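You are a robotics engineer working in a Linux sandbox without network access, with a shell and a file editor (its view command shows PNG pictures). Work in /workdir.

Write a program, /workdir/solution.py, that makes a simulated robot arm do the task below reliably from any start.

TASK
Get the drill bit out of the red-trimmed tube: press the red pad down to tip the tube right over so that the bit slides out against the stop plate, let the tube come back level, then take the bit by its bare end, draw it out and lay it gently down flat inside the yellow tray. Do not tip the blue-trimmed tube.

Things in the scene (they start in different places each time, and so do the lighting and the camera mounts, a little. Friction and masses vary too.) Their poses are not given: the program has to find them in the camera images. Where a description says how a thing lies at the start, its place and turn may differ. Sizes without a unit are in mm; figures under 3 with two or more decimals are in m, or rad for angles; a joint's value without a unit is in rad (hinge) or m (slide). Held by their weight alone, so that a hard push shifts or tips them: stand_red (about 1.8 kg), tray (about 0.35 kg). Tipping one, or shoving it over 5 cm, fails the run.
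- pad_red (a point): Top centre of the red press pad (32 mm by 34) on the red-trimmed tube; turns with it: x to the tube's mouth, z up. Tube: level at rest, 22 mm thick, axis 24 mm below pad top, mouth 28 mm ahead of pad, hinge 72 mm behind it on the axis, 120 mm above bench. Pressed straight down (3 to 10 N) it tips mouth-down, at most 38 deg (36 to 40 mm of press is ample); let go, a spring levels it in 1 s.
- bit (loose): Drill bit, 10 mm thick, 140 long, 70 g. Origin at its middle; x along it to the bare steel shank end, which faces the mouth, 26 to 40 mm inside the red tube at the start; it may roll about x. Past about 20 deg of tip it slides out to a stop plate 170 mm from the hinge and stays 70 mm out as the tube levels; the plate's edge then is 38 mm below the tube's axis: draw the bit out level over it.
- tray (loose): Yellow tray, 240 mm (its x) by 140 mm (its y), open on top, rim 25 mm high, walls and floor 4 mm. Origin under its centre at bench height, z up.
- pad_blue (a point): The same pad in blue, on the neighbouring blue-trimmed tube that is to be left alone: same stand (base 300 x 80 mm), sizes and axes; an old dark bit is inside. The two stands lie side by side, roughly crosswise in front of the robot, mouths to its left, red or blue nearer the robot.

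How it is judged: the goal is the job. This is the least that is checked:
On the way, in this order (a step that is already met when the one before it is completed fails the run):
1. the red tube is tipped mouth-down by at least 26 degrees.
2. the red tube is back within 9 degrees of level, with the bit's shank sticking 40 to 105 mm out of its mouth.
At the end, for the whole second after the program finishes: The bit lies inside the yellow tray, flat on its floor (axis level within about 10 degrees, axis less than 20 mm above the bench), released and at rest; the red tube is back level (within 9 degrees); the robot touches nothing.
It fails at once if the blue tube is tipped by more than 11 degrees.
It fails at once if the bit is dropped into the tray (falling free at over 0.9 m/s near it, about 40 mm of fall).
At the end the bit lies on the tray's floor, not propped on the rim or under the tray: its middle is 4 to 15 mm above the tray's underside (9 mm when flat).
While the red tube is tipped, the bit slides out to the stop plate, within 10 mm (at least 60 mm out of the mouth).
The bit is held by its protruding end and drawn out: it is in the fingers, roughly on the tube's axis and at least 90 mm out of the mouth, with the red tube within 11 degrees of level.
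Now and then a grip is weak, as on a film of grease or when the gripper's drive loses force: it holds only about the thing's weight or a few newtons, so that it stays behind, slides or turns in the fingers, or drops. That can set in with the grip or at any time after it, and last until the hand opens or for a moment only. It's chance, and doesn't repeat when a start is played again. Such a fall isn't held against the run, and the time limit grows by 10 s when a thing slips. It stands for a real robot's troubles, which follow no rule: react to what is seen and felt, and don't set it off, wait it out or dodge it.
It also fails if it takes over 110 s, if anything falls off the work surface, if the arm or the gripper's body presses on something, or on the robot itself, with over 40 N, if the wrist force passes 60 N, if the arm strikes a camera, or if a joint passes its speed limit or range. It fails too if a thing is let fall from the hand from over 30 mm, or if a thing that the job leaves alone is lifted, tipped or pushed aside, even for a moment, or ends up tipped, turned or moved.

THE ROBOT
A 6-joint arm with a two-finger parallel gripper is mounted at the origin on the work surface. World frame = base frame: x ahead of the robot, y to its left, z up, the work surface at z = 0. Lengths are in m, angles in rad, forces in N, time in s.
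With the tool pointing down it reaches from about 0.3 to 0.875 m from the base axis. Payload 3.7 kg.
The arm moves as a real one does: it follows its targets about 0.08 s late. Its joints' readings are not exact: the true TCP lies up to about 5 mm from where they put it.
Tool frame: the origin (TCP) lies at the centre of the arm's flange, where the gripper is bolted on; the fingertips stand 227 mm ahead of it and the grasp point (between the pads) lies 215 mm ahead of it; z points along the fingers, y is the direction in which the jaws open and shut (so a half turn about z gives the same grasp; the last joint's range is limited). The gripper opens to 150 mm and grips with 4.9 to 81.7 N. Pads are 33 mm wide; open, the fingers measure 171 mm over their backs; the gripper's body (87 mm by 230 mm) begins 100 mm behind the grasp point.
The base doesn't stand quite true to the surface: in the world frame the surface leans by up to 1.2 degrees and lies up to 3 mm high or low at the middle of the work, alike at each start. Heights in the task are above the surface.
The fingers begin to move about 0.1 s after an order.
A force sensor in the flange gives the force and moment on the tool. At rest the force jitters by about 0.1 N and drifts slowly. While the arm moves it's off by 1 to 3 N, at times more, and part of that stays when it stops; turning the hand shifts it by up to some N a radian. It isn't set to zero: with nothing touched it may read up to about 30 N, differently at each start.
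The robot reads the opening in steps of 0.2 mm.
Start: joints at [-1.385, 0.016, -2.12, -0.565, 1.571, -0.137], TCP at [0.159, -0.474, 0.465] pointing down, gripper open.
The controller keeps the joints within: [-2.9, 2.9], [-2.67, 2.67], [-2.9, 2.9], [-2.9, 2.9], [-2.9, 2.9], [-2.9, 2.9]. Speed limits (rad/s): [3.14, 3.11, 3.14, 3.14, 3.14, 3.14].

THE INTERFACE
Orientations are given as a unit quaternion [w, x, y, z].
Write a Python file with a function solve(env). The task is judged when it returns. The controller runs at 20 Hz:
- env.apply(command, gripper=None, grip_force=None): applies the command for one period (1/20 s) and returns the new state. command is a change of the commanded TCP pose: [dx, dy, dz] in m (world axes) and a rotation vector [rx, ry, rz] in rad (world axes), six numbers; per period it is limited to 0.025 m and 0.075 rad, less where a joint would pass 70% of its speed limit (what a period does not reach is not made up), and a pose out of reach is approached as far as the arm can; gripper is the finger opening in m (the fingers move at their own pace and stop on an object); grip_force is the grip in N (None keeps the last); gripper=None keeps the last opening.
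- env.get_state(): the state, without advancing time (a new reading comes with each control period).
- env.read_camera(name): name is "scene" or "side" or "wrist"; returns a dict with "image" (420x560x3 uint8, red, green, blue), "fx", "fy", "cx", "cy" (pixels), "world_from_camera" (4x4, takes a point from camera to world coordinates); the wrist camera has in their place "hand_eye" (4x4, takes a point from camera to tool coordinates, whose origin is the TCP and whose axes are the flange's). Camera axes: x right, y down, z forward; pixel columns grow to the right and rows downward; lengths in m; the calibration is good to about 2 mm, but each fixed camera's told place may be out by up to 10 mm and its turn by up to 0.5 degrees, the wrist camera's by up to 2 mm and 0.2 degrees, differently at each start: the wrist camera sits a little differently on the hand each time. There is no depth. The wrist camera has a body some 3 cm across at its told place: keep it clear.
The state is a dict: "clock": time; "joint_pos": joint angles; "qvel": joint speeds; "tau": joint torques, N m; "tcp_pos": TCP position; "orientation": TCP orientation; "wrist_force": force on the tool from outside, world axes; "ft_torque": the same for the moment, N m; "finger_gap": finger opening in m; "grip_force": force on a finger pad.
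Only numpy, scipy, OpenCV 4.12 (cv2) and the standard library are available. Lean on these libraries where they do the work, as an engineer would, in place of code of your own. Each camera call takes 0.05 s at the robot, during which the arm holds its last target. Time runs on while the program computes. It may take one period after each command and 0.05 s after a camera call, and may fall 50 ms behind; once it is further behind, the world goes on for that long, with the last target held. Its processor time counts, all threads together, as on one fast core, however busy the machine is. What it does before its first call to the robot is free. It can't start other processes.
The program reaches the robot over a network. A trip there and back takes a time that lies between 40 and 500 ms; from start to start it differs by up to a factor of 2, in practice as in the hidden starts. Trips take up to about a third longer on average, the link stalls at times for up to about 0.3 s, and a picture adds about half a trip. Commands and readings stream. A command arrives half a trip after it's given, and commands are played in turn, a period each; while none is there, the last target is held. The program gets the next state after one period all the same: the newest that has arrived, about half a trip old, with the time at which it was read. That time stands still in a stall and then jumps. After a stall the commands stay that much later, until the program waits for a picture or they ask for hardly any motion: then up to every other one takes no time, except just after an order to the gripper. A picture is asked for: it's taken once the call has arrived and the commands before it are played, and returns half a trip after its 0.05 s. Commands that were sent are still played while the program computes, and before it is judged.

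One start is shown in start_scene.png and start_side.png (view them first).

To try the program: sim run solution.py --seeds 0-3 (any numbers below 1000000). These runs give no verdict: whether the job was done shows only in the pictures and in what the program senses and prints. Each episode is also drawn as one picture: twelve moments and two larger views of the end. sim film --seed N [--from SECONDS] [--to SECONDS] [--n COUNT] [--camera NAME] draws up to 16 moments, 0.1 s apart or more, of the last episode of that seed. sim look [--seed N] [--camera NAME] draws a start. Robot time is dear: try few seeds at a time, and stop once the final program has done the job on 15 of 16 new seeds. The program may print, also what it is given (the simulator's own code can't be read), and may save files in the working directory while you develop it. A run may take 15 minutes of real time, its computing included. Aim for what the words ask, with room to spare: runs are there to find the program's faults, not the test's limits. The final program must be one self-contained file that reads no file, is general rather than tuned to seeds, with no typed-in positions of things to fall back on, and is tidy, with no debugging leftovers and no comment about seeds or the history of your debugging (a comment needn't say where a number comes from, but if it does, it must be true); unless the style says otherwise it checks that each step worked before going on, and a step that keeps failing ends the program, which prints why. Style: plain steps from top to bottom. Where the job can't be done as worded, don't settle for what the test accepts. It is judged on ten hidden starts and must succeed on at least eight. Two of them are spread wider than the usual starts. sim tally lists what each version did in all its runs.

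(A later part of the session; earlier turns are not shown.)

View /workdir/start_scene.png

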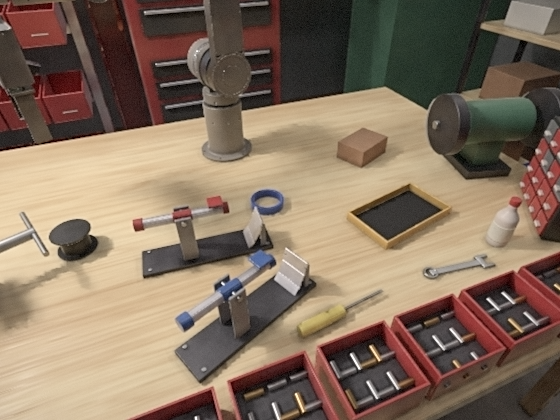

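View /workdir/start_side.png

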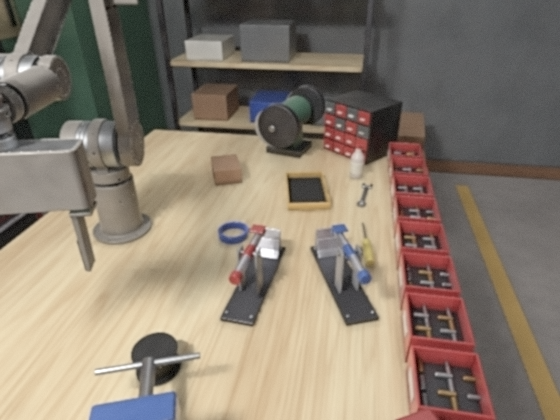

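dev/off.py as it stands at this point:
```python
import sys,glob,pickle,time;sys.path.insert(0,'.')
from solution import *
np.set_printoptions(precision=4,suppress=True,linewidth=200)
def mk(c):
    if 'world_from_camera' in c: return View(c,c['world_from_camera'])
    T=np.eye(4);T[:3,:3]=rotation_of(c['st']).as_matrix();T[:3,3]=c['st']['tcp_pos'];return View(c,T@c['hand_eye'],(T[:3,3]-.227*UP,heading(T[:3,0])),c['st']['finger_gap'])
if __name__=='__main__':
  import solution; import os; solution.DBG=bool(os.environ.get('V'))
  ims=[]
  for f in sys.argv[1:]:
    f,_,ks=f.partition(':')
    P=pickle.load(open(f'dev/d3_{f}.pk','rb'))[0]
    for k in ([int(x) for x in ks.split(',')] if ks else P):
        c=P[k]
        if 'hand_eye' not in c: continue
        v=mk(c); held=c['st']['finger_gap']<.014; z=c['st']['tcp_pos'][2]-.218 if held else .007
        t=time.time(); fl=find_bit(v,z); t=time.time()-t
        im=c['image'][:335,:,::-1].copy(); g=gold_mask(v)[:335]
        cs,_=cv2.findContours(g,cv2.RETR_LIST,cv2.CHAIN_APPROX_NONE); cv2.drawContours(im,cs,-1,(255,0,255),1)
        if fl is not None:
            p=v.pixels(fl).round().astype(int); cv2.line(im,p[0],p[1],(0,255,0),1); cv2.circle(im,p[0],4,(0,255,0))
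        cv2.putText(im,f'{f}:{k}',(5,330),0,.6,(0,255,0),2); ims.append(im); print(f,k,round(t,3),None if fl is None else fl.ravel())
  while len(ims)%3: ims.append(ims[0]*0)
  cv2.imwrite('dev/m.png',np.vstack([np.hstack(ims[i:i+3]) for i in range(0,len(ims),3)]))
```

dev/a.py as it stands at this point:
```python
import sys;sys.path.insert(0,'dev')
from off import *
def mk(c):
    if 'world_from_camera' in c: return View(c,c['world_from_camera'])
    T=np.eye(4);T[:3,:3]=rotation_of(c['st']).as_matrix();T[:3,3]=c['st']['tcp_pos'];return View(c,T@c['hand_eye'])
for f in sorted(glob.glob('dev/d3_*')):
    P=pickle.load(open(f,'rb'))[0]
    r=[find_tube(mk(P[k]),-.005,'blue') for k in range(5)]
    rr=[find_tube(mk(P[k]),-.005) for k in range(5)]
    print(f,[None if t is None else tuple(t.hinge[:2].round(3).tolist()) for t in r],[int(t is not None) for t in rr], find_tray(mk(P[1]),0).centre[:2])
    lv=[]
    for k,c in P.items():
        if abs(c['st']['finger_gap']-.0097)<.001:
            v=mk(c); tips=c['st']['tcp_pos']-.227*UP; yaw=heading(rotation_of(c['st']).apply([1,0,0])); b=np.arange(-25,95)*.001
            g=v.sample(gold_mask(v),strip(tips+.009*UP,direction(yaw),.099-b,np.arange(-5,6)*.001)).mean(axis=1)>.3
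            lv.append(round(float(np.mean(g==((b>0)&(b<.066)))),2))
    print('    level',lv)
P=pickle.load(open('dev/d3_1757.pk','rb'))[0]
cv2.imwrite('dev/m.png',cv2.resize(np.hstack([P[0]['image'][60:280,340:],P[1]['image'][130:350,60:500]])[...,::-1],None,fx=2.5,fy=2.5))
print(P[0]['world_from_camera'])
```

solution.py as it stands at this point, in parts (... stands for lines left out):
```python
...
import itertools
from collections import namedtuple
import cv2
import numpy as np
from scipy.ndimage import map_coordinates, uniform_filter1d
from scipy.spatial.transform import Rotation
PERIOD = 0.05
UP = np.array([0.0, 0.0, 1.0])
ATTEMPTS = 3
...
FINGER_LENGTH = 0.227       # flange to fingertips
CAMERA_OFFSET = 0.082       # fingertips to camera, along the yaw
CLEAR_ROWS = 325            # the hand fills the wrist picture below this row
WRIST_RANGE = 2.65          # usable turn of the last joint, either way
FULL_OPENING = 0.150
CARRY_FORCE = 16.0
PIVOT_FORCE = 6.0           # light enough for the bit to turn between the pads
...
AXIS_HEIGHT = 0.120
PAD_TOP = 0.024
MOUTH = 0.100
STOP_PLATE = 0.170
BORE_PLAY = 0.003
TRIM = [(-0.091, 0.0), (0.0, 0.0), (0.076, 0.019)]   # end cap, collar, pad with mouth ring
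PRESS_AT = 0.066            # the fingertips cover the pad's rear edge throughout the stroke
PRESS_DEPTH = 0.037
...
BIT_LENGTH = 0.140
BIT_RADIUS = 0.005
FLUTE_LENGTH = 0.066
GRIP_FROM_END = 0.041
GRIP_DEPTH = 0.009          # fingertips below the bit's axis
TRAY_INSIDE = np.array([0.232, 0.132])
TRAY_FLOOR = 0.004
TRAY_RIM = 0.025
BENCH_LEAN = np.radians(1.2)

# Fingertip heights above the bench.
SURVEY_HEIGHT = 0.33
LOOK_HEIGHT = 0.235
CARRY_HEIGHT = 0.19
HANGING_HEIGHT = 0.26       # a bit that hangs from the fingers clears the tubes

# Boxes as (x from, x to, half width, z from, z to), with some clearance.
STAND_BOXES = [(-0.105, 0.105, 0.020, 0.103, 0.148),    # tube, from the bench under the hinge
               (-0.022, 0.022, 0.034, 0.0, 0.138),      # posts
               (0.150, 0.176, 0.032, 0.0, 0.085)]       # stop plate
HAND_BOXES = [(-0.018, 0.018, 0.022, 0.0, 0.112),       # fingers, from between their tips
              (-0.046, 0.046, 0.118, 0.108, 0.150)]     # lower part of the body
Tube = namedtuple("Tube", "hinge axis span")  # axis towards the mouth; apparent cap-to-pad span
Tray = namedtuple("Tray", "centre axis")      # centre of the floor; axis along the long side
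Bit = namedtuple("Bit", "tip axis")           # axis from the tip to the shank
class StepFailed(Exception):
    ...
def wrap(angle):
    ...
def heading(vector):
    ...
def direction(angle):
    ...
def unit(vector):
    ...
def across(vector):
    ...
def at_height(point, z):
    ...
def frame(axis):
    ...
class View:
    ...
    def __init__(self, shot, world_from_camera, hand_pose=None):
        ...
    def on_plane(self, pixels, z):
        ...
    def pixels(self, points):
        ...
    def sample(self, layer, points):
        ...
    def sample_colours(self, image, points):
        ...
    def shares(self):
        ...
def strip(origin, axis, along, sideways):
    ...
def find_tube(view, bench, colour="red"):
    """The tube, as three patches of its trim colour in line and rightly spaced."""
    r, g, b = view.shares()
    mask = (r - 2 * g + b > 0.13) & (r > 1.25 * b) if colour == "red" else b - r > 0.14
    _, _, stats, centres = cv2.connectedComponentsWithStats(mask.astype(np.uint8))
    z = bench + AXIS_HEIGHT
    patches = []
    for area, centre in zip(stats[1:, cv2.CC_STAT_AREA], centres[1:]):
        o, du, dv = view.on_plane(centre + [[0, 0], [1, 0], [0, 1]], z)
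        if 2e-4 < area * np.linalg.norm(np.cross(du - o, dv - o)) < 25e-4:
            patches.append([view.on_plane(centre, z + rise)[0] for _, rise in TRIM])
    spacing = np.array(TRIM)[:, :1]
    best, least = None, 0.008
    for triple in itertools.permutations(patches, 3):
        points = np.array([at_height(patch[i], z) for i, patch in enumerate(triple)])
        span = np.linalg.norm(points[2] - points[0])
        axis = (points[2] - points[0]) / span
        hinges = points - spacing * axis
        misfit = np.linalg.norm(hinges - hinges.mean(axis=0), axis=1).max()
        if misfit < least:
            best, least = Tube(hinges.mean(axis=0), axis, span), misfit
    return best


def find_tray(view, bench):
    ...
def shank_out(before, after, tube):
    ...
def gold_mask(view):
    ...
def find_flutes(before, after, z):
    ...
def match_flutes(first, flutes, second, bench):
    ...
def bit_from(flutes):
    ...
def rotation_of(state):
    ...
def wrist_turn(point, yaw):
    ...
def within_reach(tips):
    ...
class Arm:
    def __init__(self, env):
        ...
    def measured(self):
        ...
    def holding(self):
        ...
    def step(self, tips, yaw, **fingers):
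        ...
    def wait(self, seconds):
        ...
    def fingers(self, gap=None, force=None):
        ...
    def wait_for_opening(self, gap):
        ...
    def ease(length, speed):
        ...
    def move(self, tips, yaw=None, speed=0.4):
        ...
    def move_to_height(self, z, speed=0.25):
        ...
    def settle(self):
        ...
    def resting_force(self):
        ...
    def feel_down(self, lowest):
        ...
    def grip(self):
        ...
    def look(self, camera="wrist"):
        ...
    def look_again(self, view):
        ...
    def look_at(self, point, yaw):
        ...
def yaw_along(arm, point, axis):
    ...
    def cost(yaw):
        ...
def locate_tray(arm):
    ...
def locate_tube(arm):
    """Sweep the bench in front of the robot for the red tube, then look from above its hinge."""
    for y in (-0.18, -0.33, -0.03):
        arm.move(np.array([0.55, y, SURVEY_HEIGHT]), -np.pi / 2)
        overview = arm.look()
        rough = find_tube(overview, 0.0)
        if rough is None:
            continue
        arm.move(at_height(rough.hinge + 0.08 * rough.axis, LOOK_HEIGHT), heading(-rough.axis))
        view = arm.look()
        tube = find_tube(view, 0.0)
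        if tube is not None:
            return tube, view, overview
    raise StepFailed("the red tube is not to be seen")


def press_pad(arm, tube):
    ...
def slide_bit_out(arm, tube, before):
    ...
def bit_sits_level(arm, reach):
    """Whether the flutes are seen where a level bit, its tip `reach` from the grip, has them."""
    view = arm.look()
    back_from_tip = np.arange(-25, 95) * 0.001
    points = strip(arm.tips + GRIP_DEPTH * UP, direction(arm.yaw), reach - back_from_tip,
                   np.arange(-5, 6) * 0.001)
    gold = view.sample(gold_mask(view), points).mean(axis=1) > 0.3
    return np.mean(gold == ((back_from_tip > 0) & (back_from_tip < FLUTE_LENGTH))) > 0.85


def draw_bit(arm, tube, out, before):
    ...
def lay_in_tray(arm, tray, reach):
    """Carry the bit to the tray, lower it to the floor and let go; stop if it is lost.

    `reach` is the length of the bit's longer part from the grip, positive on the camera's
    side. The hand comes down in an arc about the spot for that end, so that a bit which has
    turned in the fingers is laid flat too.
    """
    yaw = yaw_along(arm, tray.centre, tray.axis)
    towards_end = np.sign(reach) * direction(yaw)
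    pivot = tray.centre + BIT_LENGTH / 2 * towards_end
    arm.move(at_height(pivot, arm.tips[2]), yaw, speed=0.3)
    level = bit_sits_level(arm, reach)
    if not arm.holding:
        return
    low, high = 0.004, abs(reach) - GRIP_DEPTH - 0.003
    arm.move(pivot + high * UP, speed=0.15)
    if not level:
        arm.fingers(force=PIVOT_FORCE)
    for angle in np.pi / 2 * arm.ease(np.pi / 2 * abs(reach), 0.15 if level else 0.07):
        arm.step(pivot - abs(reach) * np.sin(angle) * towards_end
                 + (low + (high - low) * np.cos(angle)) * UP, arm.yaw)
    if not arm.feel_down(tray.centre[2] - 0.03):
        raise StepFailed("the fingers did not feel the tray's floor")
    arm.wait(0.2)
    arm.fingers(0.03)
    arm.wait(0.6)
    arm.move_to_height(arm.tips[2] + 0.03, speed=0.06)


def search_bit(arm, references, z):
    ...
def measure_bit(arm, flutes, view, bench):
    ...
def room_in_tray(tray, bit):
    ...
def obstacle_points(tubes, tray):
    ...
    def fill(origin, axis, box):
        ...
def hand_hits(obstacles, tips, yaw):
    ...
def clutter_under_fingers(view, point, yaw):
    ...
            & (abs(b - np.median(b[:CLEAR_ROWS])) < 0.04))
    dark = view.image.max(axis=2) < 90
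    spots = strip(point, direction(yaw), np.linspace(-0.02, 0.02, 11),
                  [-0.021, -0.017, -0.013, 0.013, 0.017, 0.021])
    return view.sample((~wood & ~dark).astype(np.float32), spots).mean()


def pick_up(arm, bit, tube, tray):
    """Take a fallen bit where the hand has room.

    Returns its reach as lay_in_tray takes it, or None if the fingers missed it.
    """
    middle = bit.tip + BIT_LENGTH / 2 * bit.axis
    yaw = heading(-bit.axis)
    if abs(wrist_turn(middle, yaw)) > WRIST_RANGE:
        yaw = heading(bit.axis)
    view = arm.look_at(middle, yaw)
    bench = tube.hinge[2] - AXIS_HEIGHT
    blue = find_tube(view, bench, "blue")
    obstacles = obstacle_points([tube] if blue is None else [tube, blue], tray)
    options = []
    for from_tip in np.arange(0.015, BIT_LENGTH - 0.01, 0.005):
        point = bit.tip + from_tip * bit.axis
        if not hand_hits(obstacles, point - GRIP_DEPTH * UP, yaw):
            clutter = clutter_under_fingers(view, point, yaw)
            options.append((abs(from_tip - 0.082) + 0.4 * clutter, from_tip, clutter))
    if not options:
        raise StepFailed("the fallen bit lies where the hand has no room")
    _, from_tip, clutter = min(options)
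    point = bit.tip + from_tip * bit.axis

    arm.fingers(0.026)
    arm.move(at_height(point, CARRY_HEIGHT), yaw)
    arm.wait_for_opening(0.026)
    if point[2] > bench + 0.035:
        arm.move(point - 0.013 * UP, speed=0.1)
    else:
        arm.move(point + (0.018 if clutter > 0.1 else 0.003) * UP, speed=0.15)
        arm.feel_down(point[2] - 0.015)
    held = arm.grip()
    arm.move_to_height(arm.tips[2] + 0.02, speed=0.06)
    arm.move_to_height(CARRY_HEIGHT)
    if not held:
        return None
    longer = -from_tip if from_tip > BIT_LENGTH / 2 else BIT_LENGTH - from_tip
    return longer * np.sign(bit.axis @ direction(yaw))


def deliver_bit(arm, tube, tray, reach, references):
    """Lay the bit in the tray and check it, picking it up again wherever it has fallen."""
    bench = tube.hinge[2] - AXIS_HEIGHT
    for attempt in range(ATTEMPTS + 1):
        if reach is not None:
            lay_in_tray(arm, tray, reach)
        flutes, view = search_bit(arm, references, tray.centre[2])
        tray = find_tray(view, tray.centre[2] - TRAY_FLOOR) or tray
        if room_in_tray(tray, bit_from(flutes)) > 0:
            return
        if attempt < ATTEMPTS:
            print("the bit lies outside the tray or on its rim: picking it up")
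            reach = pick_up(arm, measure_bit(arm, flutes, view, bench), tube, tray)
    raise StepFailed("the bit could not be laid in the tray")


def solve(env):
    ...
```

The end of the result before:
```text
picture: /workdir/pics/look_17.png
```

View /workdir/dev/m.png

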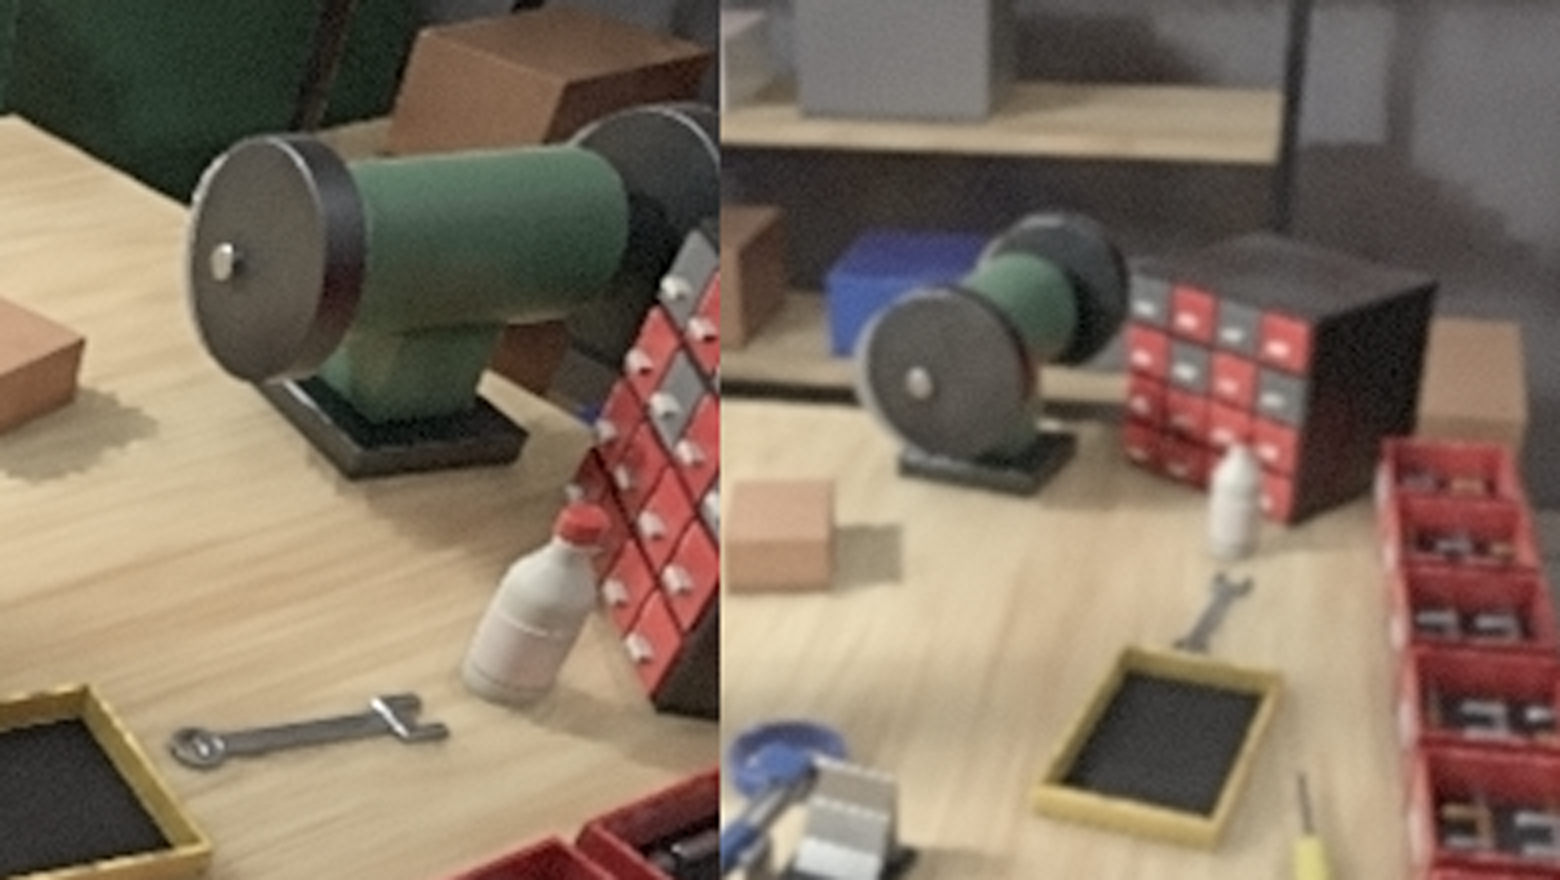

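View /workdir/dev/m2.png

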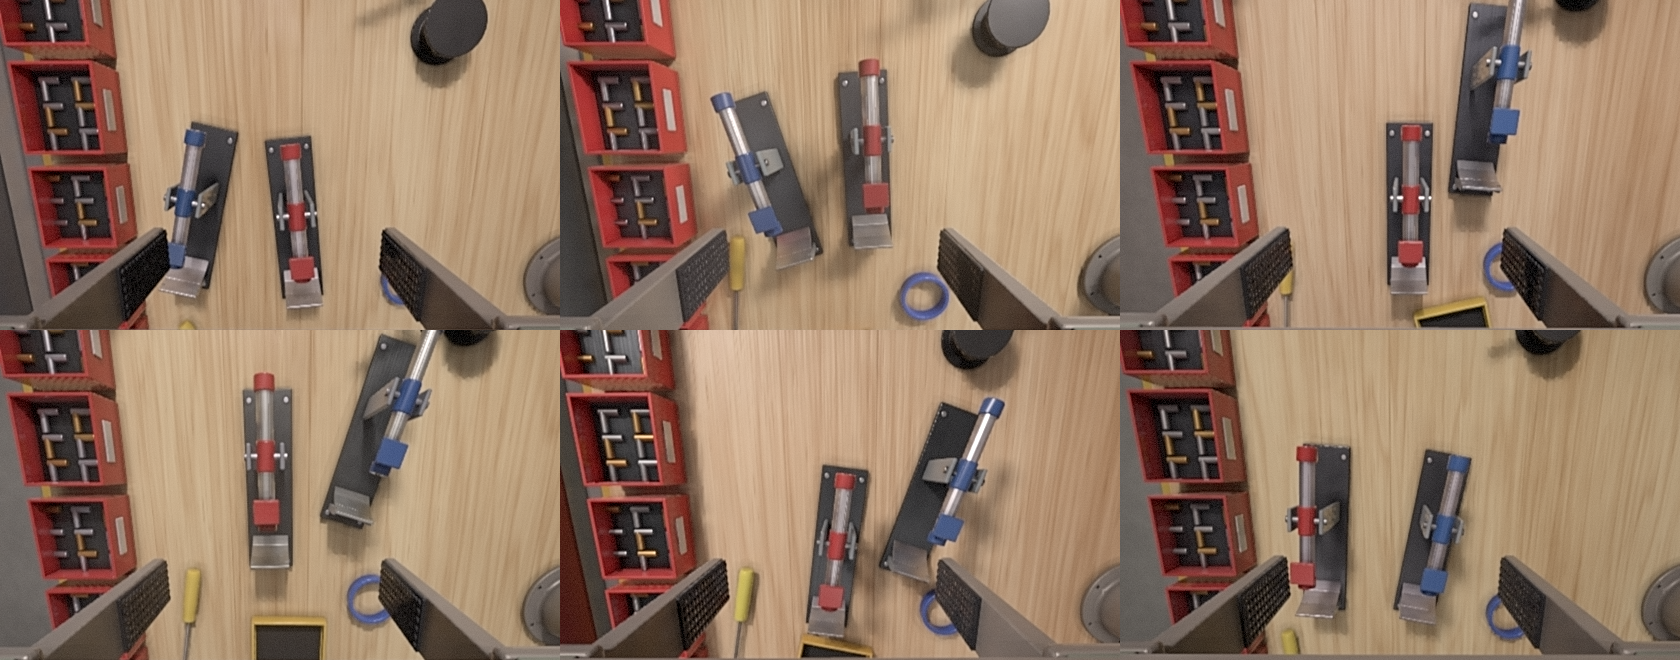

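```bash
cd /workdir; cat > dev/a.py <<'E'
import sys;sys.path.insert(0,'dev')
from off import *
S=np.array([[ 0.394 ,  0.5854, -0.7086,  1.085 ],[ 0.9191, -0.2499,  0.3046, -0.2578],[ 0.0013, -0.7713, -0.6365,  0.599 ]])
D=np.array([[ 0.9832,  0.0886, -0.1594,  0.6694],[ 0.1824, -0.4868,  0.8542, -0.9904],[-0.0019, -0.869 , -0.4948,  0.6861]])
def tri(a,b):
    a=np.array(a)/4+[380,50]; b=(np.array(b)-[720,0])/4+[230,40]
    d=[unit(S[:,:3]@[(a[0]-282)/361,(a[1]-211)/361,1]),unit(D[:,:3]@[(b[0]-286.2)/413.5,(b[1]-213.3)/413.5,1])]
    N=[np.eye(3)-np.outer(x,x) for x in d]; return np.linalg.solve(sum(N),N[0]@S[:,3]+N[1]@D[:,3])
print('bolt',tri((222,262),(916,380)),'wheel top',tri((270,140),(935,290)),'bottle',tri((582,510),(1238,435)),'cab',tri((715,215),(1135,262)))
def mk(c):
    T=np.eye(4);T[:3,:3]=rotation_of(c['st']).as_matrix();T[:3,3]=c['st']['tcp_pos'];return View(c,T@c['hand_eye'])
for t in (1757,4044,995,471):
    v=mk(pickle.load(open(f'dev/d3_{t}.pk','rb'))[0][2]); r,g,b=v.shares()
    for thr in (.14,.08):
      n,l,st,ce=cv2.connectedComponentsWithStats((b-r>thr).astype(np.uint8)); print(t,thr,[(c.round().tolist(),int(a)) for c,a in zip(ce[1:],st[1:,4]) if a>40])
E
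python3 dev/a.py
```

```text
bolt [0.3563 0.5395 0.1487] wheel top [0.3775 0.5279 0.2444] bottle [0.6692 0.5367 0.1208] cab [0.5491 0.7426 0.2228]
1757 0.14 [([194.0, 138.0], 166), ([184.0, 202.0], 362)]
1757 0.08 [([194.0, 138.0], 228), ([184.0, 202.0], 455), ([175.0, 255.0], 384), ([391.0, 293.0], 124)]
4044 0.14 [([358.0, 278.0], 54), ([368.0, 312.0], 171)]
4044 0.08 [([160.0, 102.0], 67), ([189.0, 168.0], 399), ([206.0, 221.0], 531), ([365.0, 298.0], 634)]
995 0.14 [([436.0, 78.0], 96), ([398.0, 143.0], 111), ([407.0, 146.0], 209), ([385.0, 199.0], 505), ([367.0, 271.0], 91), ([386.0, 299.0], 89)]
995 0.08 [([425.0, 75.0], 59), ([436.0, 78.0], 138), ([403.0, 145.0], 542), ([384.0, 199.0], 652), ([375.0, 286.0], 349)]
471 0.14 [([338.0, 134.0], 204), ([323.0, 199.0], 411), ([313.0, 252.0], 472), ([373.0, 276.0], 71), ([390.0, 303.0], 122)]
471 0.08 [([338.0, 134.0], 267), ([322.0, 199.0], 515), ([312.0, 251.0], 582), ([381.0, 292.0], 352)]
```

```bash
cd /workdir; python3 - <<'E'
s=open('solution.py').read()
s=s.replace('b - r > 0.14','b - r > 0.06')
s=s.replace('LOOK_HEIGHT = 0.235\n','LOOK_HEIGHT = 0.27\nCLOSE_HEIGHT = 0.235\n').replace('rough.hinge + 0.08 * rough.axis, LOOK_HEIGHT)','rough.hinge + 0.08 * rough.axis, CLOSE_HEIGHT)')
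s=s.replace('< FLUTE_LENGTH))) > 0.85','< FLUTE_LENGTH))) > 0.91')
s=s.replace('''    towards_end = np.sign''','''    # The tray is wide enough to keep the hand's broad body nearer to square with the bench.
    yaw += np.clip(wrap(np.pi - 2 * yaw) / 2, -0.35, 0.35)
    towards_end = np.sign''')
s=s.replace('''    arm.move(pivot + high * UP, speed=0.15)
    if not level:
        arm.fingers(force=PIVOT_FORCE)
''','''    if not level:
        print("the bit has turned in the fingers: easing it down")
        arm.move(pivot + (high + 0.035) * UP, speed=0.15)
        arm.fingers(force=PIVOT_FORCE)
    speed = 0.15 if level else 0.06
    arm.move(pivot + high * UP, speed=speed)
''').replace('abs(reach), 0.15 if level else 0.07)','abs(reach), speed)')
s=s.replace('def pick_up(arm, bit, tube, tray):','def pick_up(arm, bit, tube, tray, references):').replace('view, bench), tube, tray)','view, bench), tube, tray, references)')
s=s.replace('''    blue = find_tube(view, bench, "blue")
    obstacles = obstacle_points([tube] if blue is None else [tube, blue], tray)
''','''    blue = [find_tube(picture, bench, "blue") for picture in (view, *references)]
    obstacles = obstacle_points([tube] + [seen for seen in blue if seen is not None], tray)
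''')
open('solution.py','w').write(s)
E
cat > dev/a.py <<'E'
import sys;sys.path.insert(0,'dev')
from off import *
def mk(c):
    T=np.eye(4);T[:3,:3]=rotation_of(c['st']).as_matrix();T[:3,3]=c['st']['tcp_pos'];return View(c,T@c['hand_eye'])
for f in sorted(glob.glob('dev/d3_*')):
    P=pickle.load(open(f,'rb'))[0]
    r=[find_tube(mk(P[k]),-.005,'blue') for k in range(1,5)]
    print(f,[None if t is None else tuple(t.hinge[:2].round(3).tolist()) for t in r])
E
python3 dev/a.py; cat solution.py
```

```text
dev/d3_1248.pk [None, (0.409, -0.212), (0.408, -0.214), (0.409, -0.213)]
dev/d3_1360.pk [None, (0.665, -0.244), None, None]
dev/d3_1668.pk [None, (0.512, -0.209), None, None]
dev/d3_1757.pk [None, (0.68, -0.165), (0.682, -0.166), None]
dev/d3_2103.pk [None, (0.416, -0.143), None, None]
dev/d3_240.pk [None, (0.664, -0.217), None, None]
dev/d3_2534.pk [None, (0.483, -0.188), (0.484, -0.19), None]
dev/d3_2628.pk [None, (0.589, -0.28), (0.59, -0.279), (0.587, -0.28)]
dev/d3_2952.pk [None, (0.39, -0.248), None, None]
dev/d3_3244.pk [None, (0.605, -0.091), None, None]
dev/d3_3426.pk [None, (0.561, -0.24), None, None]
dev/d3_4044.pk [None, None, (0.676, -0.215), None]
dev/d3_4516.pk [None, None, None, None]
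dev/d3_471.pk [None, (0.485, -0.171), (0.484, -0.173), None]
dev/d3_4808.pk [None, None, None, None]
dev/d3_6763.pk [None, (0.704, -0.195), None, None]
dev/d3_995.pk [None, (0.378, -0.244), None, None]
"""Tip the red tube, draw the drill bit out of it and lay the bit in the yellow tray.

The hand always points straight down. Its pose is the point between the fingertips
and a yaw, the heading from that point to the wrist camera. Lengths are in metres.
"""
import itertools
from collections import namedtuple

import cv2
import numpy as np
from scipy.ndimage import map_coordinates, uniform_filter1d
from scipy.spatial.transform import Rotation

PERIOD = 0.05
UP = np.array([0.0, 0.0, 1.0])
ATTEMPTS = 3

# Hand.
FINGER_LENGTH = 0.227       # flange to fingertips
CAMERA_OFFSET = 0.082       # fingertips to camera, along the yaw
CLEAR_ROWS = 325            # the hand fills the wrist picture below this row
WRIST_RANGE = 2.65          # usable turn of the last joint, either way
FULL_OPENING = 0.150
CARRY_FORCE = 16.0
PIVOT_FORCE = 6.0           # light enough for the bit to turn between the pads

# Tube: distances from the hinge along the axis, and heights above the axis.
AXIS_HEIGHT = 0.120
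PAD_TOP = 0.024
MOUTH = 0.100
STOP_PLATE = 0.170
BORE_PLAY = 0.003
TRIM = [(-0.091, 0.0), (0.0, 0.0), (0.076, 0.019)]   # end cap, collar, pad with mouth ring
PRESS_AT = 0.066            # the fingertips cover the pad's rear edge throughout the stroke
PRESS_DEPTH = 0.037

# Bit and tray.
BIT_LENGTH = 0.140
BIT_RADIUS = 0.005
FLUTE_LENGTH = 0.066
GRIP_FROM_END = 0.041
GRIP_DEPTH = 0.009          # fingertips below the bit's axis
TRAY_INSIDE = np.array([0.232, 0.132])
TRAY_FLOOR = 0.004
TRAY_RIM = 0.025
BENCH_LEAN = np.radians(1.2)

# Fingertip heights above the bench.
SURVEY_HEIGHT = 0.33
LOOK_HEIGHT = 0.27
CLOSE_HEIGHT = 0.235
CARRY_HEIGHT = 0.19
HANGING_HEIGHT = 0.26       # a bit that hangs from the fingers clears the tubes

# Boxes as (x from, x to, half width, z from, z to), with some clearance.
STAND_BOXES = [(-0.105, 0.105, 0.020, 0.103, 0.148),    # tube, from the bench under the hinge
               (-0.022, 0.022, 0.034, 0.0, 0.138),      # posts
               (0.150, 0.176, 0.032, 0.0, 0.085)]       # stop plate
HAND_BOXES = [(-0.018, 0.018, 0.022, 0.0, 0.112),       # fingers, from between their tips
              (-0.046, 0.046, 0.118, 0.108, 0.150)]     # lower part of the body

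Tube = namedtuple("Tube", "hinge axis span")  # axis towards the mouth; apparent cap-to-pad span
Tray = namedtuple("Tray", "centre axis")      # centre of the floor; axis along the long side
Bit = namedtuple("Bit", "tip axis")           # axis from the tip to the shank


class StepFailed(Exception):
    pass


def wrap(angle):
    return (angle + np.pi) % (2 * np.pi) - np.pi


def heading(vector):
    return np.arctan2(vector[1], vector[0])


def direction(angle):
    return np.array([np.cos(angle), np.sin(angle), 0.0])


def unit(vector):
    return vector / np.linalg.norm(vector)


def across(vector):
    return unit(np.cross(UP, vector))


def at_height(point, z):
    return np.array([point[0], point[1], z])


def frame(axis):
    """Columns: the level direction of the axis, across it, and up."""
    return np.column_stack([direction(heading(axis)), across(axis), UP])


# ---------------------------------------------------------------- vision

class View:
    """A picture with the pose of its camera and the hand's pose when it was taken."""

    def __init__(self, shot, world_from_camera, hand_pose=None):
        self.hand_pose = hand_pose
        self.image = shot["image"].astype(np.float32)
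        self.focal = np.array([shot["fx"], shot["fy"]])
        self.principal = np.array([shot["cx"], shot["cy"]])
        self.turn, self.eye = world_from_camera[:3, :3], world_from_camera[:3, 3]

    def on_plane(self, pixels, z):
        """The points at height z that the pixels show."""
        xy = (np.atleast_2d(pixels) - self.principal) / self.focal
        rays = np.c_[xy, np.ones(len(xy))] @ self.turn.T
        return self.eye + rays * ((z - self.eye[2]) / rays[:, 2:])

    def pixels(self, points):
        local = (points - self.eye) @ self.turn
        return local[..., :2] / local[..., 2:] * self.focal + self.principal

    def sample(self, layer, points):
        """A one-channel picture's values at world points."""
        uv = self.pixels(points)
        return map_coordinates(layer, [uv[..., 1], uv[..., 0]], order=1, mode="nearest")

    def sample_colours(self, image, points):
        return np.stack([self.sample(image[..., c], points) for c in range(3)], axis=-1)

    def shares(self):
        """Each pixel's red, green and blue as shares of its brightness."""
        smooth = cv2.GaussianBlur(self.image, (0, 0), 0.7)
        return np.moveaxis(smooth / (smooth.sum(axis=2, keepdims=True) + 20), 2, 0)


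def strip(origin, axis, along, sideways):
    """A grid of world points, indexed [along, sideways]."""
    return (origin + np.asarray(along)[:, None, None] * axis
            + np.asarray(sideways)[None, :, None] * across(axis))


def find_tube(view, bench, colour="red"):
    """The tube, as three patches of its trim colour in line and rightly spaced."""
    r, g, b = view.shares()
    mask = (r - 2 * g + b > 0.13) & (r > 1.25 * b) if colour == "red" else b - r > 0.06
    _, _, stats, centres = cv2.connectedComponentsWithStats(mask.astype(np.uint8))
    z = bench + AXIS_HEIGHT
    patches = []
    for area, centre in zip(stats[1:, cv2.CC_STAT_AREA], centres[1:]):
        o, du, dv = view.on_plane(centre + [[0, 0], [1, 0], [0, 1]], z)
        if 2e-4 < area * np.linalg.norm(np.cross(du - o, dv - o)) < 25e-4:
            patches.append([view.on_plane(centre, z + rise)[0] for _, rise in TRIM])
    spacing = np.array(TRIM)[:, :1]
    best, least = None, 0.008
    for triple in itertools.permutations(patches, 3):
        points = np.array([at_height(patch[i], z) for i, patch in enumerate(triple)])
        span = np.linalg.norm(points[2] - points[0])
        axis = (points[2] - points[0]) / span
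        hinges = points - spacing * axis
        misfit = np.linalg.norm(hinges - hinges.mean(axis=0), axis=1).max()
        if misfit < least:
            best, least = Tube(hinges.mean(axis=0), axis, span), misfit
    return best


def find_tray(view, bench):
    """The tray, as a yellow ring around a rectangle of the right size."""
    _, g, b = view.shares()
    yellow = g - b - np.median((g - b)[100:CLEAR_ROWS])
    best, least = None, 0.05
    for threshold in (0.015, 0.025, 0.04):
        rings, family = cv2.findContours((yellow > threshold).astype(np.uint8),
                                         cv2.RETR_CCOMP, cv2.CHAIN_APPROX_SIMPLE)
        for i, ring in enumerate(rings):
            is_hole = family[0, i, 3] >= 0
            if not is_hole or cv2.contourArea(ring) < 500:
                continue
            outline = view.on_plane(ring[:, 0], bench + 0.012)[:, :2].astype(np.float32)
            centre, size, degrees = cv2.minAreaRect(outline)
            misfit = np.abs(np.sort(size)[::-1] - TRAY_INSIDE).max()
            if misfit < least and cv2.contourArea(outline) > 0.8 * np.prod(size):
                axis = direction(np.radians(degrees + (90 if size[1] > size[0] else 0)))
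                best, least = Tray(at_height(centre, bench + TRAY_FLOOR), axis), misfit
    return best


def shank_out(before, after, tube):
    """How far the shank sticks out, from what changed between two views from one place."""
    along = np.arange(MOUTH + 0.006, MOUTH + 0.125, 0.001)
    points = strip(tube.hinge, tube.axis, along, np.arange(-12, 13) * 0.001)
    change = uniform_filter1d(after.sample_colours(after.image - before.image, points), 3, axis=0)
    flanks = np.concatenate([change[:, :4], change[:, -4:]], axis=1).mean(axis=1, keepdims=True)
    ridge = np.abs(change - flanks)[:, 7:-7].mean(axis=(1, 2))
    evidence = np.cumsum(np.clip(ridge - 7.0, -5.0, 5.0))
    return along[evidence.argmax()] - MOUTH if evidence.max() > 20 else 0.0


def gold_mask(view):
    """Pixels that are a deeper orange than the wooden bench."""
    r, g, b = view.shares()
    warm = r - b
    gold = (warm > np.median(warm[:CLEAR_ROWS]) + 0.045) & (g - b > 0.3 * warm) & (g - b < 0.8 * warm)
    return cv2.morphologyEx(gold.astype(np.uint8), cv2.MORPH_CLOSE, np.ones((5, 5)))


def find_flutes(before, after, z):
    """Gold flutes, with a shank in line, that are new since the picture from the same place.

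    Returns their two ends on the plane at height z, the tip first.
    """
    change = cv2.GaussianBlur(np.abs(after.image - before.image).max(axis=2), (0, 0), 1.2)
    fresh = (gold_mask(after) & ~cv2.dilate(gold_mask(before), np.ones((5, 5))))[:CLEAR_ROWS]
    fresh = cv2.morphologyEx(fresh, cv2.MORPH_OPEN, np.ones((3, 3)))
    # Pieces close together count as one, since the flutes may lie across the yellow rim.
    count, groups = cv2.connectedComponents(cv2.dilate(fresh, np.ones((21, 21))))
    best, most = None, 0.0
    for group in range(1, count):
        pixels = np.argwhere((groups == group) & (fresh > 0))[:, ::-1]
        cut_off = pixels.min() < 3 or np.any(pixels > np.array(fresh.shape[::-1]) - 4)
        if len(pixels) < 60 or cut_off:
            continue
        points = after.on_plane(pixels, z)
        centre = points.mean(axis=0)
        axis = np.linalg.eigh(np.cov(points.T))[1][:, 2]
        along, sideways, _ = ((points - centre) @ frame(axis)).T
        length = np.ptp(along)
        if not 0.035 < length < 0.1 or sideways.std() > 0.006:
            continue
        ends = centre + np.outer([along.min(), along.max()], axis)
        for tip, root in (ends, ends[::-1]):
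            shank = strip(root, unit(root - tip), np.linspace(0.15, 0.9, 20) * length,
                          [0, -0.018, 0.018])
            middle, left, right = after.sample(change, shank).T
            evidence = np.clip(middle - np.minimum(left, right), 0, 60).mean()
            if evidence > 6 and len(pixels) * evidence > most:
                best, most = np.array([tip, root]), len(pixels) * evidence
    return best


def match_flutes(first, flutes, second, bench):
    """The flutes' ends in space, or None.

    They lie on the first view's lines of sight, at the heights for which the second view
    best shows a thin bar that starts out gold, has the right length and rests near the bench.
    """
    pixels = first.pixels(flutes)
    ladder = np.array([first.on_plane(pixels, flutes[0, 2] + rise)
                       for rise in np.arange(-0.024, 0.12, 0.002)])
    tips, roots = np.broadcast_arrays(ladder[:, None, 0], ladder[None, :, 1])
    share = np.linspace(0.05, 1.9, 38)
    line = tips[..., None, :] + share[:, None] * (roots - tips)[..., None, :]
    side = 0.011 * across(flutes[1] - flutes[0])

    smooth = cv2.GaussianBlur(second.image, (0, 0), 1.5)
    middle, left, right = (second.sample_colours(smooth, line + k * side) for k in (0, -1, 1))
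    contrast = np.minimum(abs(middle - left).mean(axis=3), abs(middle - right).mean(axis=3))
    bar = np.sqrt(np.minimum(contrast / 40, 1)).mean(axis=2)
    gold = cv2.GaussianBlur(gold_mask(second).astype(np.float32), (0, 0), 2.0)
    gold = second.sample(gold, line[..., share < 1, :]).mean(axis=2)
    stretch = np.abs(np.linalg.norm(roots - tips, axis=2) - FLUTE_LENGTH)
    shank_end = tips + (roots - tips) * BIT_LENGTH / FLUTE_LENGTH
    hover = np.abs(np.minimum(tips, shank_end)[..., 2] - bench - 0.01)
    score = gold + 1.5 * bar - 12 * (np.maximum(stretch - 0.01, 0) + np.maximum(hover - 0.008, 0))
    best = np.unravel_index(score.argmax(), score.shape)
    return np.array([tips[best], roots[best]]) if gold[best] > 0.5 and bar[best] > 0.45 else None


def bit_from(flutes):
    axis = unit(flutes[1] - flutes[0])
    return Bit(flutes.mean(axis=0) - FLUTE_LENGTH / 2 * axis, axis)


# ---------------------------------------------------------------- motion

def rotation_of(state):
    return Rotation.from_quat(np.roll(state["orientation"], -1))


def wrist_turn(point, yaw):
    """Roughly the last joint's angle with the hand at this pose."""
    return wrap(heading(point) - 0.12 - yaw)


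def within_reach(tips):
    radius = np.hypot(*tips[:2])
    return at_height(tips * np.clip(radius, 0.33, 0.78) / radius, tips[2])


class Arm:
    def __init__(self, env):
        self.env = env
        self.state = env.get_state()
        self.rotation = rotation_of(self.state)
        self.yaw = heading(self.rotation.apply([1, 0, 0]))
        self.tips = self.measured
        self.last_held = self.measured      # where the bit was last felt between the fingers

    @property
    def measured(self):
        return self.state["tcp_pos"] - FINGER_LENGTH * UP

    @property
    def holding(self):
        return abs(self.state["finger_gap"] - 2 * BIT_RADIUS) < 0.004

    def step(self, tips, yaw, **fingers):
        rotation = Rotation.from_euler("xz", [np.pi, yaw])
        command = np.r_[tips - self.tips, (rotation * self.rotation.inv()).as_rotvec()]
        self.state = self.env.apply(command, **fingers)
        self.tips, self.yaw, self.rotation = tips, yaw, rotation
        if self.holding and self.state["grip_force"] > 0:
            self.last_held = self.measured

    def wait(self, seconds):
        for _ in range(round(seconds / PERIOD)):
            self.step(self.tips, self.yaw)

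    def fingers(self, gap=None, force=None):
        self.step(self.tips, self.yaw, gripper=gap, grip_force=force)

    def wait_for_opening(self, gap):
        for _ in range(round(2 / PERIOD)):
            if abs(self.state["finger_gap"] - gap) < 0.013:
                break
            self.wait(PERIOD)

    @staticmethod
    def ease(length, speed):
        """Shares of a path, one for each period, starting and ending at rest."""
        seconds = max(np.pi / 2 * length / speed, np.sqrt(4 * length), 0.2)
        return 0.5 - 0.5 * np.cos(np.linspace(0, np.pi, int(seconds / PERIOD) + 2)[1:])

    def move(self, tips, yaw=None, speed=0.4):
        """Move in a straight line, turning the way that the last joint allows."""
        start, start_yaw, turn = self.tips, self.yaw, 0.0
        if yaw is not None:
            end_turn = np.clip(wrist_turn(tips, yaw), -2.8, 2.8)
< truncated lines 355-397 >
        self.wait_for_opening(0.0)
        self.wait(0.25)
        return self.holding

    def look(self, camera="wrist"):
        if camera != "wrist":
            shot = self.env.read_camera(camera)
            return View(shot, shot["world_from_camera"])
        self.wait(0.3)
        shot = self.env.read_camera(camera)
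        self.state = self.env.get_state()
        world_from_tool = np.eye(4)
        world_from_tool[:3, :3] = rotation_of(self.state).as_matrix()
        world_from_tool[:3, 3] = self.state["tcp_pos"]
        return View(shot, world_from_tool @ shot["hand_eye"], (self.tips, self.yaw))

    def look_again(self, view):
        """A wrist picture from where an earlier one was taken."""
        self.move(*view.hand_pose)
        return self.look()

    def look_at(self, point, yaw):
        """A wrist picture with the point in the middle of the unobstructed view."""
        self.move(within_reach(at_height(point - 0.04 * direction(yaw), LOOK_HEIGHT)), yaw)
        return self.look()


# ---------------------------------------------------------------- steps

def yaw_along(arm, point, axis):
    """Of the two yaws along an axis, the nearer one that the last joint can reach."""
    def cost(yaw):
        turn = wrist_turn(point, yaw)
        return abs(turn) > WRIST_RANGE, abs(turn - wrist_turn(arm.tips, arm.yaw))
    return min(heading(axis), heading(-axis), key=cost)


def locate_tray(arm):
    """Spot the tray with a fixed camera and measure it with the wrist camera."""
    for camera in ("scene", "side"):
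        rough = find_tray(arm.look(camera), 0.0)
        if rough is None:
            continue
        arm.move(np.array([0.5, -0.2, SURVEY_HEIGHT - 0.05]), -np.pi / 2)
        yaw = yaw_along(arm, rough.centre, rough.axis)
        view = arm.look_at(rough.centre, yaw)
        tray = find_tray(view, 0.0)
        if tray is not None:
            return tray, view
    raise StepFailed("the yellow tray is not to be seen")


def locate_tube(arm):
    """Sweep the bench in front of the robot for the red tube, then look from above its hinge."""
    for y in (-0.18, -0.33, -0.03):
        arm.move(np.array([0.55, y, SURVEY_HEIGHT]), -np.pi / 2)
        overview = arm.look()
        rough = find_tube(overview, 0.0)
        if rough is None:
            continue
        arm.move(at_height(rough.hinge + 0.08 * rough.axis, CLOSE_HEIGHT), heading(-rough.axis))
        view = arm.look()
        tube = find_tube(view, 0.0)
        if tube is not None:
            return tube, view, overview
    raise StepFailed("the red tube is not to be seen")


def press_pad(arm, tube):
    """Tip the tube with closed fingers and let it back. Returns the pad's felt height, if any."""
    expected = tube.hinge[2] + PAD_TOP
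    arm.fingers(0.0, CARRY_FORCE)
    arm.move(at_height(tube.hinge + PRESS_AT * tube.axis, CARRY_HEIGHT), heading(-tube.axis))
    arm.move_to_height(expected + 0.012, speed=0.08)
    arm.wait_for_opening(0.0)
    rest = arm.resting_force()[2]
    pad_top, previous = None, arm.measured[2]
    while arm.tips[2] > (expected - 0.03 if pad_top is None else pad_top - PRESS_DEPTH):
        arm.step(arm.tips - 0.0008 * UP, arm.yaw)
        push = arm.state["wrist_force"][2] - rest
        if push > 25:
            break
        if pad_top is None and (push > 3.5 or arm.state["grip_force"] > 0.5):
            pad_top = (previous + arm.measured[2]) / 2
        previous = arm.measured[2]
    arm.wait(1.0)
    arm.move_to_height(expected + 0.015, speed=0.06)
    return pad_top


def slide_bit_out(arm, tube, before):
    """Press until the tube is seen level again with the shank out as far as the stop plate.

    Returns the tube, at the height that was felt, and the length of shank that sticks out.
    """
    for _ in range(ATTEMPTS):
        pad_top = press_pad(arm, tube)
        arm.fingers(0.05)
        after = arm.look_again(before)
        if pad_top is None:
            problem = "the fingers did not feel the pad"
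            continue
        bench = pad_top - PAD_TOP - AXIS_HEIGHT
        level, seen = find_tube(before, bench), find_tube(after, bench)
        if level is None or seen is None or abs(seen.span - level.span) > 0.003:
            problem = "the red tube did not come back level"
            continue
        tube, out = seen, shank_out(before, after, seen)
        if out > STOP_PLATE - MOUTH - 0.009:
            print(f"the tube is level again with the shank {out * 1000:.0f} mm out")
            return tube, min(out, STOP_PLATE - MOUTH)
        problem = "the bit did not slide out to the stop plate"
    raise StepFailed(problem)


def bit_sits_level(arm, reach):
    """Whether the flutes are seen where a level bit, its tip `reach` from the grip, has them."""
    view = arm.look()
    back_from_tip = np.arange(-25, 95) * 0.001
    points = strip(arm.tips + GRIP_DEPTH * UP, direction(arm.yaw), reach - back_from_tip,
                   np.arange(-5, 6) * 0.001)
    gold = view.sample(gold_mask(view), points).mean(axis=1) > 0.3
    return np.mean(gold == ((back_from_tip > 0) & (back_from_tip < FLUTE_LENGTH))) > 0.91


def draw_bit(arm, tube, out, before):
    """Take the shank and draw the bit out level, gripping again if it stays behind.

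    Returns the distance from the grip to the tip, or None if the bit has fallen.
    """
    reach = BIT_LENGTH - GRIP_FROM_END
    for _ in range(ATTEMPTS):
        from_mouth, inside = out - GRIP_FROM_END, BIT_LENGTH - out
        droop = BORE_PLAY * (0.5 + from_mouth / inside)
        grasp = tube.hinge + (MOUTH + from_mouth) * tube.axis - (GRIP_DEPTH + droop) * UP
        arm.move(grasp + 0.05 * UP, heading(-tube.axis), speed=0.2)
        arm.move(grasp, speed=0.08)
        if not arm.grip():
            break
        arm.move(grasp + (inside + 0.03) * tube.axis, speed=0.08)
        level = bit_sits_level(arm, reach)
        if arm.holding and not level:
            print("the bit has moved in the fingers: drawing it further")
            arm.move(arm.tips + 0.06 * tube.axis, speed=0.08)
            arm.settle()
        if arm.holding:
            arm.move_to_height(CARRY_HEIGHT if level else HANGING_HEIGHT)
            return reach
        print("the bit has left the fingers: looking at the tube")
        arm.fingers(0.05)
        arm.move_to_height(LOOK_HEIGHT)
        out = min(shank_out(before, arm.look_again(before), tube), BIT_LENGTH - 0.02)
        if out < GRIP_FROM_END + 0.02:
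            break
    arm.fingers(0.05)
    arm.move_to_height(LOOK_HEIGHT)
    return None


def lay_in_tray(arm, tray, reach):
    """Carry the bit to the tray, lower it to the floor and let go; stop if it is lost.

    `reach` is the length of the bit's longer part from the grip, positive on the camera's
    side. The hand comes down in an arc about the spot for that end, so that a bit which has
    turned in the fingers is laid flat too.
    """
    yaw = yaw_along(arm, tray.centre, tray.axis)
    # The tray is wide enough to keep the hand's broad body nearer to square with the bench.
    yaw += np.clip(wrap(np.pi - 2 * yaw) / 2, -0.35, 0.35)
    towards_end = np.sign(reach) * direction(yaw)
    pivot = tray.centre + BIT_LENGTH / 2 * towards_end
    arm.move(at_height(pivot, arm.tips[2]), yaw, speed=0.3)
    level = bit_sits_level(arm, reach)
    if not arm.holding:
        return
    low, high = 0.004, abs(reach) - GRIP_DEPTH - 0.003
    if not level:
        print("the bit has turned in the fingers: easing it down")
        arm.move(pivot + (high + 0.035) * UP, speed=0.15)
        arm.fingers(force=PIVOT_FORCE)
    speed = 0.15 if level else 0.06
    arm.move(pivot + high * UP, speed=speed)
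    for angle in np.pi / 2 * arm.ease(np.pi / 2 * abs(reach), speed):
        arm.step(pivot - abs(reach) * np.sin(angle) * towards_end
                 + (low + (high - low) * np.cos(angle)) * UP, arm.yaw)
    if not arm.feel_down(tray.centre[2] - 0.03):
        raise StepFailed("the fingers did not feel the tray's floor")
    arm.wait(0.2)
    arm.fingers(0.03)
    arm.wait(0.6)
    arm.move_to_height(arm.tips[2] + 0.03, speed=0.06)


def search_bit(arm, references, z):
    """Retake the pictures of the empty bench, nearest first, until one shows the bit at rest.

    Returns the flutes as they appear on the plane at height z, and the view.
    """
    arm.move_to_height(LOOK_HEIGHT)
    arm.fingers(FULL_OPENING)
    last_held = arm.last_held
    for before in sorted(references, key=lambda view: np.linalg.norm((view.eye - last_held)[:2])):
        arm.move(*before.hand_pose)
        arm.wait_for_opening(FULL_OPENING)
        flutes = find_flutes(before, arm.look(), z)
        for _ in range(8):
            if flutes is None:
                break
            earlier, view = flutes, arm.look()
            flutes = find_flutes(before, view, z)
            rolling = across(earlier[1] - earlier[0])
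            if flutes is not None and abs((flutes - earlier).mean(axis=0) @ rolling) < 0.001:
                return flutes, view
    raise StepFailed("the bit is nowhere to be seen at rest")


def measure_bit(arm, flutes, view, bench):
    """The bit's place and slope, with the help of a second view from beside the first."""
    _, yaw = view.hand_pose
    sideways = across(flutes[1] - flutes[0])
    first = (view.eye - flutes[1]) @ sideways
    for baseline in np.copysign(0.12, -first) * np.array([1.0, -0.8]):
        second = arm.look_at(flutes[1] + (first + baseline) * sideways, yaw)
        ends = match_flutes(view, flutes, second, bench)
        if ends is not None:
            return bit_from(ends)
    raise StepFailed("the fallen bit cannot be seen from a second side")


def room_in_tray(tray, bit):
    """The least distance of the bit's ends from the tray's walls, negative beyond them."""
    ends = bit.tip + np.outer([0.0, BIT_LENGTH], bit.axis)
    local = (ends - tray.centre) @ frame(tray.axis)
    return (TRAY_INSIDE / 2 - np.abs(local[:, :2])).min()


def obstacle_points(tubes, tray):
    """Points that fill the tubes with their stands, and the tray's rim."""
    def fill(origin, axis, box):
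        x0, x1, half, z0, z1 = box
        grid = np.mgrid[x0:x1:22j, -half:half:5j, z0:z1:8j].reshape(3, -1).T
        return origin + grid @ frame(axis).T

    points = [fill(tube.hinge - AXIS_HEIGHT * UP, tube.axis, box)
              for tube in tubes for box in STAND_BOXES]
    for axis, (span, offset) in ((tray.axis, TRAY_INSIDE / 2),
                                 (across(tray.axis), TRAY_INSIDE[::-1] / 2)):
        for side in (-1, 1):
            wall = tray.centre + side * (offset + 0.002) * across(axis)
            points.append(fill(wall, axis, (-span, span, 0.002, 0.0, TRAY_RIM - TRAY_FLOOR)))
    return np.vstack(points)


def hand_hits(obstacles, tips, yaw):
    x, y, z = ((obstacles - tips) @ frame(direction(yaw))).T
    return any(np.any((x0 < x) & (x < x1) & (abs(y) < half) & (z0 < z) & (z < z1))
               for x0, x1, half, z0, z1 in HAND_BOXES)


def clutter_under_fingers(view, point, yaw):
    """The share of the fingers' landing spots that shows neither wood nor a dark floor."""
    r, _, b = view.shares()
    wood = ((abs(r - np.median(r[:CLEAR_ROWS])) < 0.04)
            & (abs(b - np.median(b[:CLEAR_ROWS])) < 0.04))
    dark = view.image.max(axis=2) < 90
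    spots = strip(point, direction(yaw), np.linspace(-0.02, 0.02, 11),
                  [-0.021, -0.017, -0.013, 0.013, 0.017, 0.021])
    return view.sample((~wood & ~dark).astype(np.float32), spots).mean()


def pick_up(arm, bit, tube, tray, references):
    """Take a fallen bit where the hand has room.

    Returns its reach as lay_in_tray takes it, or None if the fingers missed it.
    """
    middle = bit.tip + BIT_LENGTH / 2 * bit.axis
    yaw = heading(-bit.axis)
    if abs(wrist_turn(middle, yaw)) > WRIST_RANGE:
        yaw = heading(bit.axis)
    view = arm.look_at(middle, yaw)
    bench = tube.hinge[2] - AXIS_HEIGHT
    blue = [find_tube(picture, bench, "blue") for picture in (view, *references)]
    obstacles = obstacle_points([tube] + [seen for seen in blue if seen is not None], tray)
    options = []
    for from_tip in np.arange(0.015, BIT_LENGTH - 0.01, 0.005):
        point = bit.tip + from_tip * bit.axis
        if not hand_hits(obstacles, point - GRIP_DEPTH * UP, yaw):
            clutter = clutter_under_fingers(view, point, yaw)
            options.append((abs(from_tip - 0.082) + 0.4 * clutter, from_tip, clutter))
    if not options:
        raise StepFailed("the fallen bit lies where the hand has no room")
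    _, from_tip, clutter = min(options)
    point = bit.tip + from_tip * bit.axis

    arm.fingers(0.026)
    arm.move(at_height(point, CARRY_HEIGHT), yaw)
    arm.wait_for_opening(0.026)
    if point[2] > bench + 0.035:
        arm.move(point - 0.013 * UP, speed=0.1)
    else:
        arm.move(point + (0.018 if clutter > 0.1 else 0.003) * UP, speed=0.15)
        arm.feel_down(point[2] - 0.015)
    held = arm.grip()
    arm.move_to_height(arm.tips[2] + 0.02, speed=0.06)
    arm.move_to_height(CARRY_HEIGHT)
    if not held:
        return None
    longer = -from_tip if from_tip > BIT_LENGTH / 2 else BIT_LENGTH - from_tip
    return longer * np.sign(bit.axis @ direction(yaw))


def deliver_bit(arm, tube, tray, reach, references):
    """Lay the bit in the tray and check it, picking it up again wherever it has fallen."""
    bench = tube.hinge[2] - AXIS_HEIGHT
    for attempt in range(ATTEMPTS + 1):
        if reach is not None:
            lay_in_tray(arm, tray, reach)
        flutes, view = search_bit(arm, references, tray.centre[2])
        tray = find_tray(view, tray.centre[2] - TRAY_FLOOR) or tray
        if room_in_tray(tray, bit_from(flutes)) > 0:
            return
        if attempt < ATTEMPTS:
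            print("the bit lies outside the tray or on its rim: picking it up")
            reach = pick_up(arm, measure_bit(arm, flutes, view, bench), tube, tray, references)
    raise StepFailed("the bit could not be laid in the tray")


def solve(env):
    arm = Arm(env)
    try:
        # 1. Find the tray and the red tube, and keep pictures of the bench without the bit.
        tray, tray_view = locate_tray(arm)
        tube, tube_view, overview = locate_tube(arm)
        front_view = arm.look_at(tube.hinge + 0.22 * tube.axis, arm.yaw)

        # 2. Tip the tube and let it level.
        tube, out = slide_bit_out(arm, tube, tube_view)

        # 3. Draw the bit out.
        reach = draw_bit(arm, tube, out, tube_view)

        # 4. Lay it in the tray, whose floor is at most as high as the bench's lean could put it.
        rise = BENCH_LEAN * np.linalg.norm((tray.centre - tube.hinge)[:2])
        tray = tray._replace(centre=tray.centre + (tube.hinge[2] - AXIS_HEIGHT + rise) * UP)
        deliver_bit(arm, tube, tray, reach, [tray_view, front_view, overview])
        print("done: the bit lies in the tray")
    except StepFailed as reason:
        print(f"stopped: {reason}")
```

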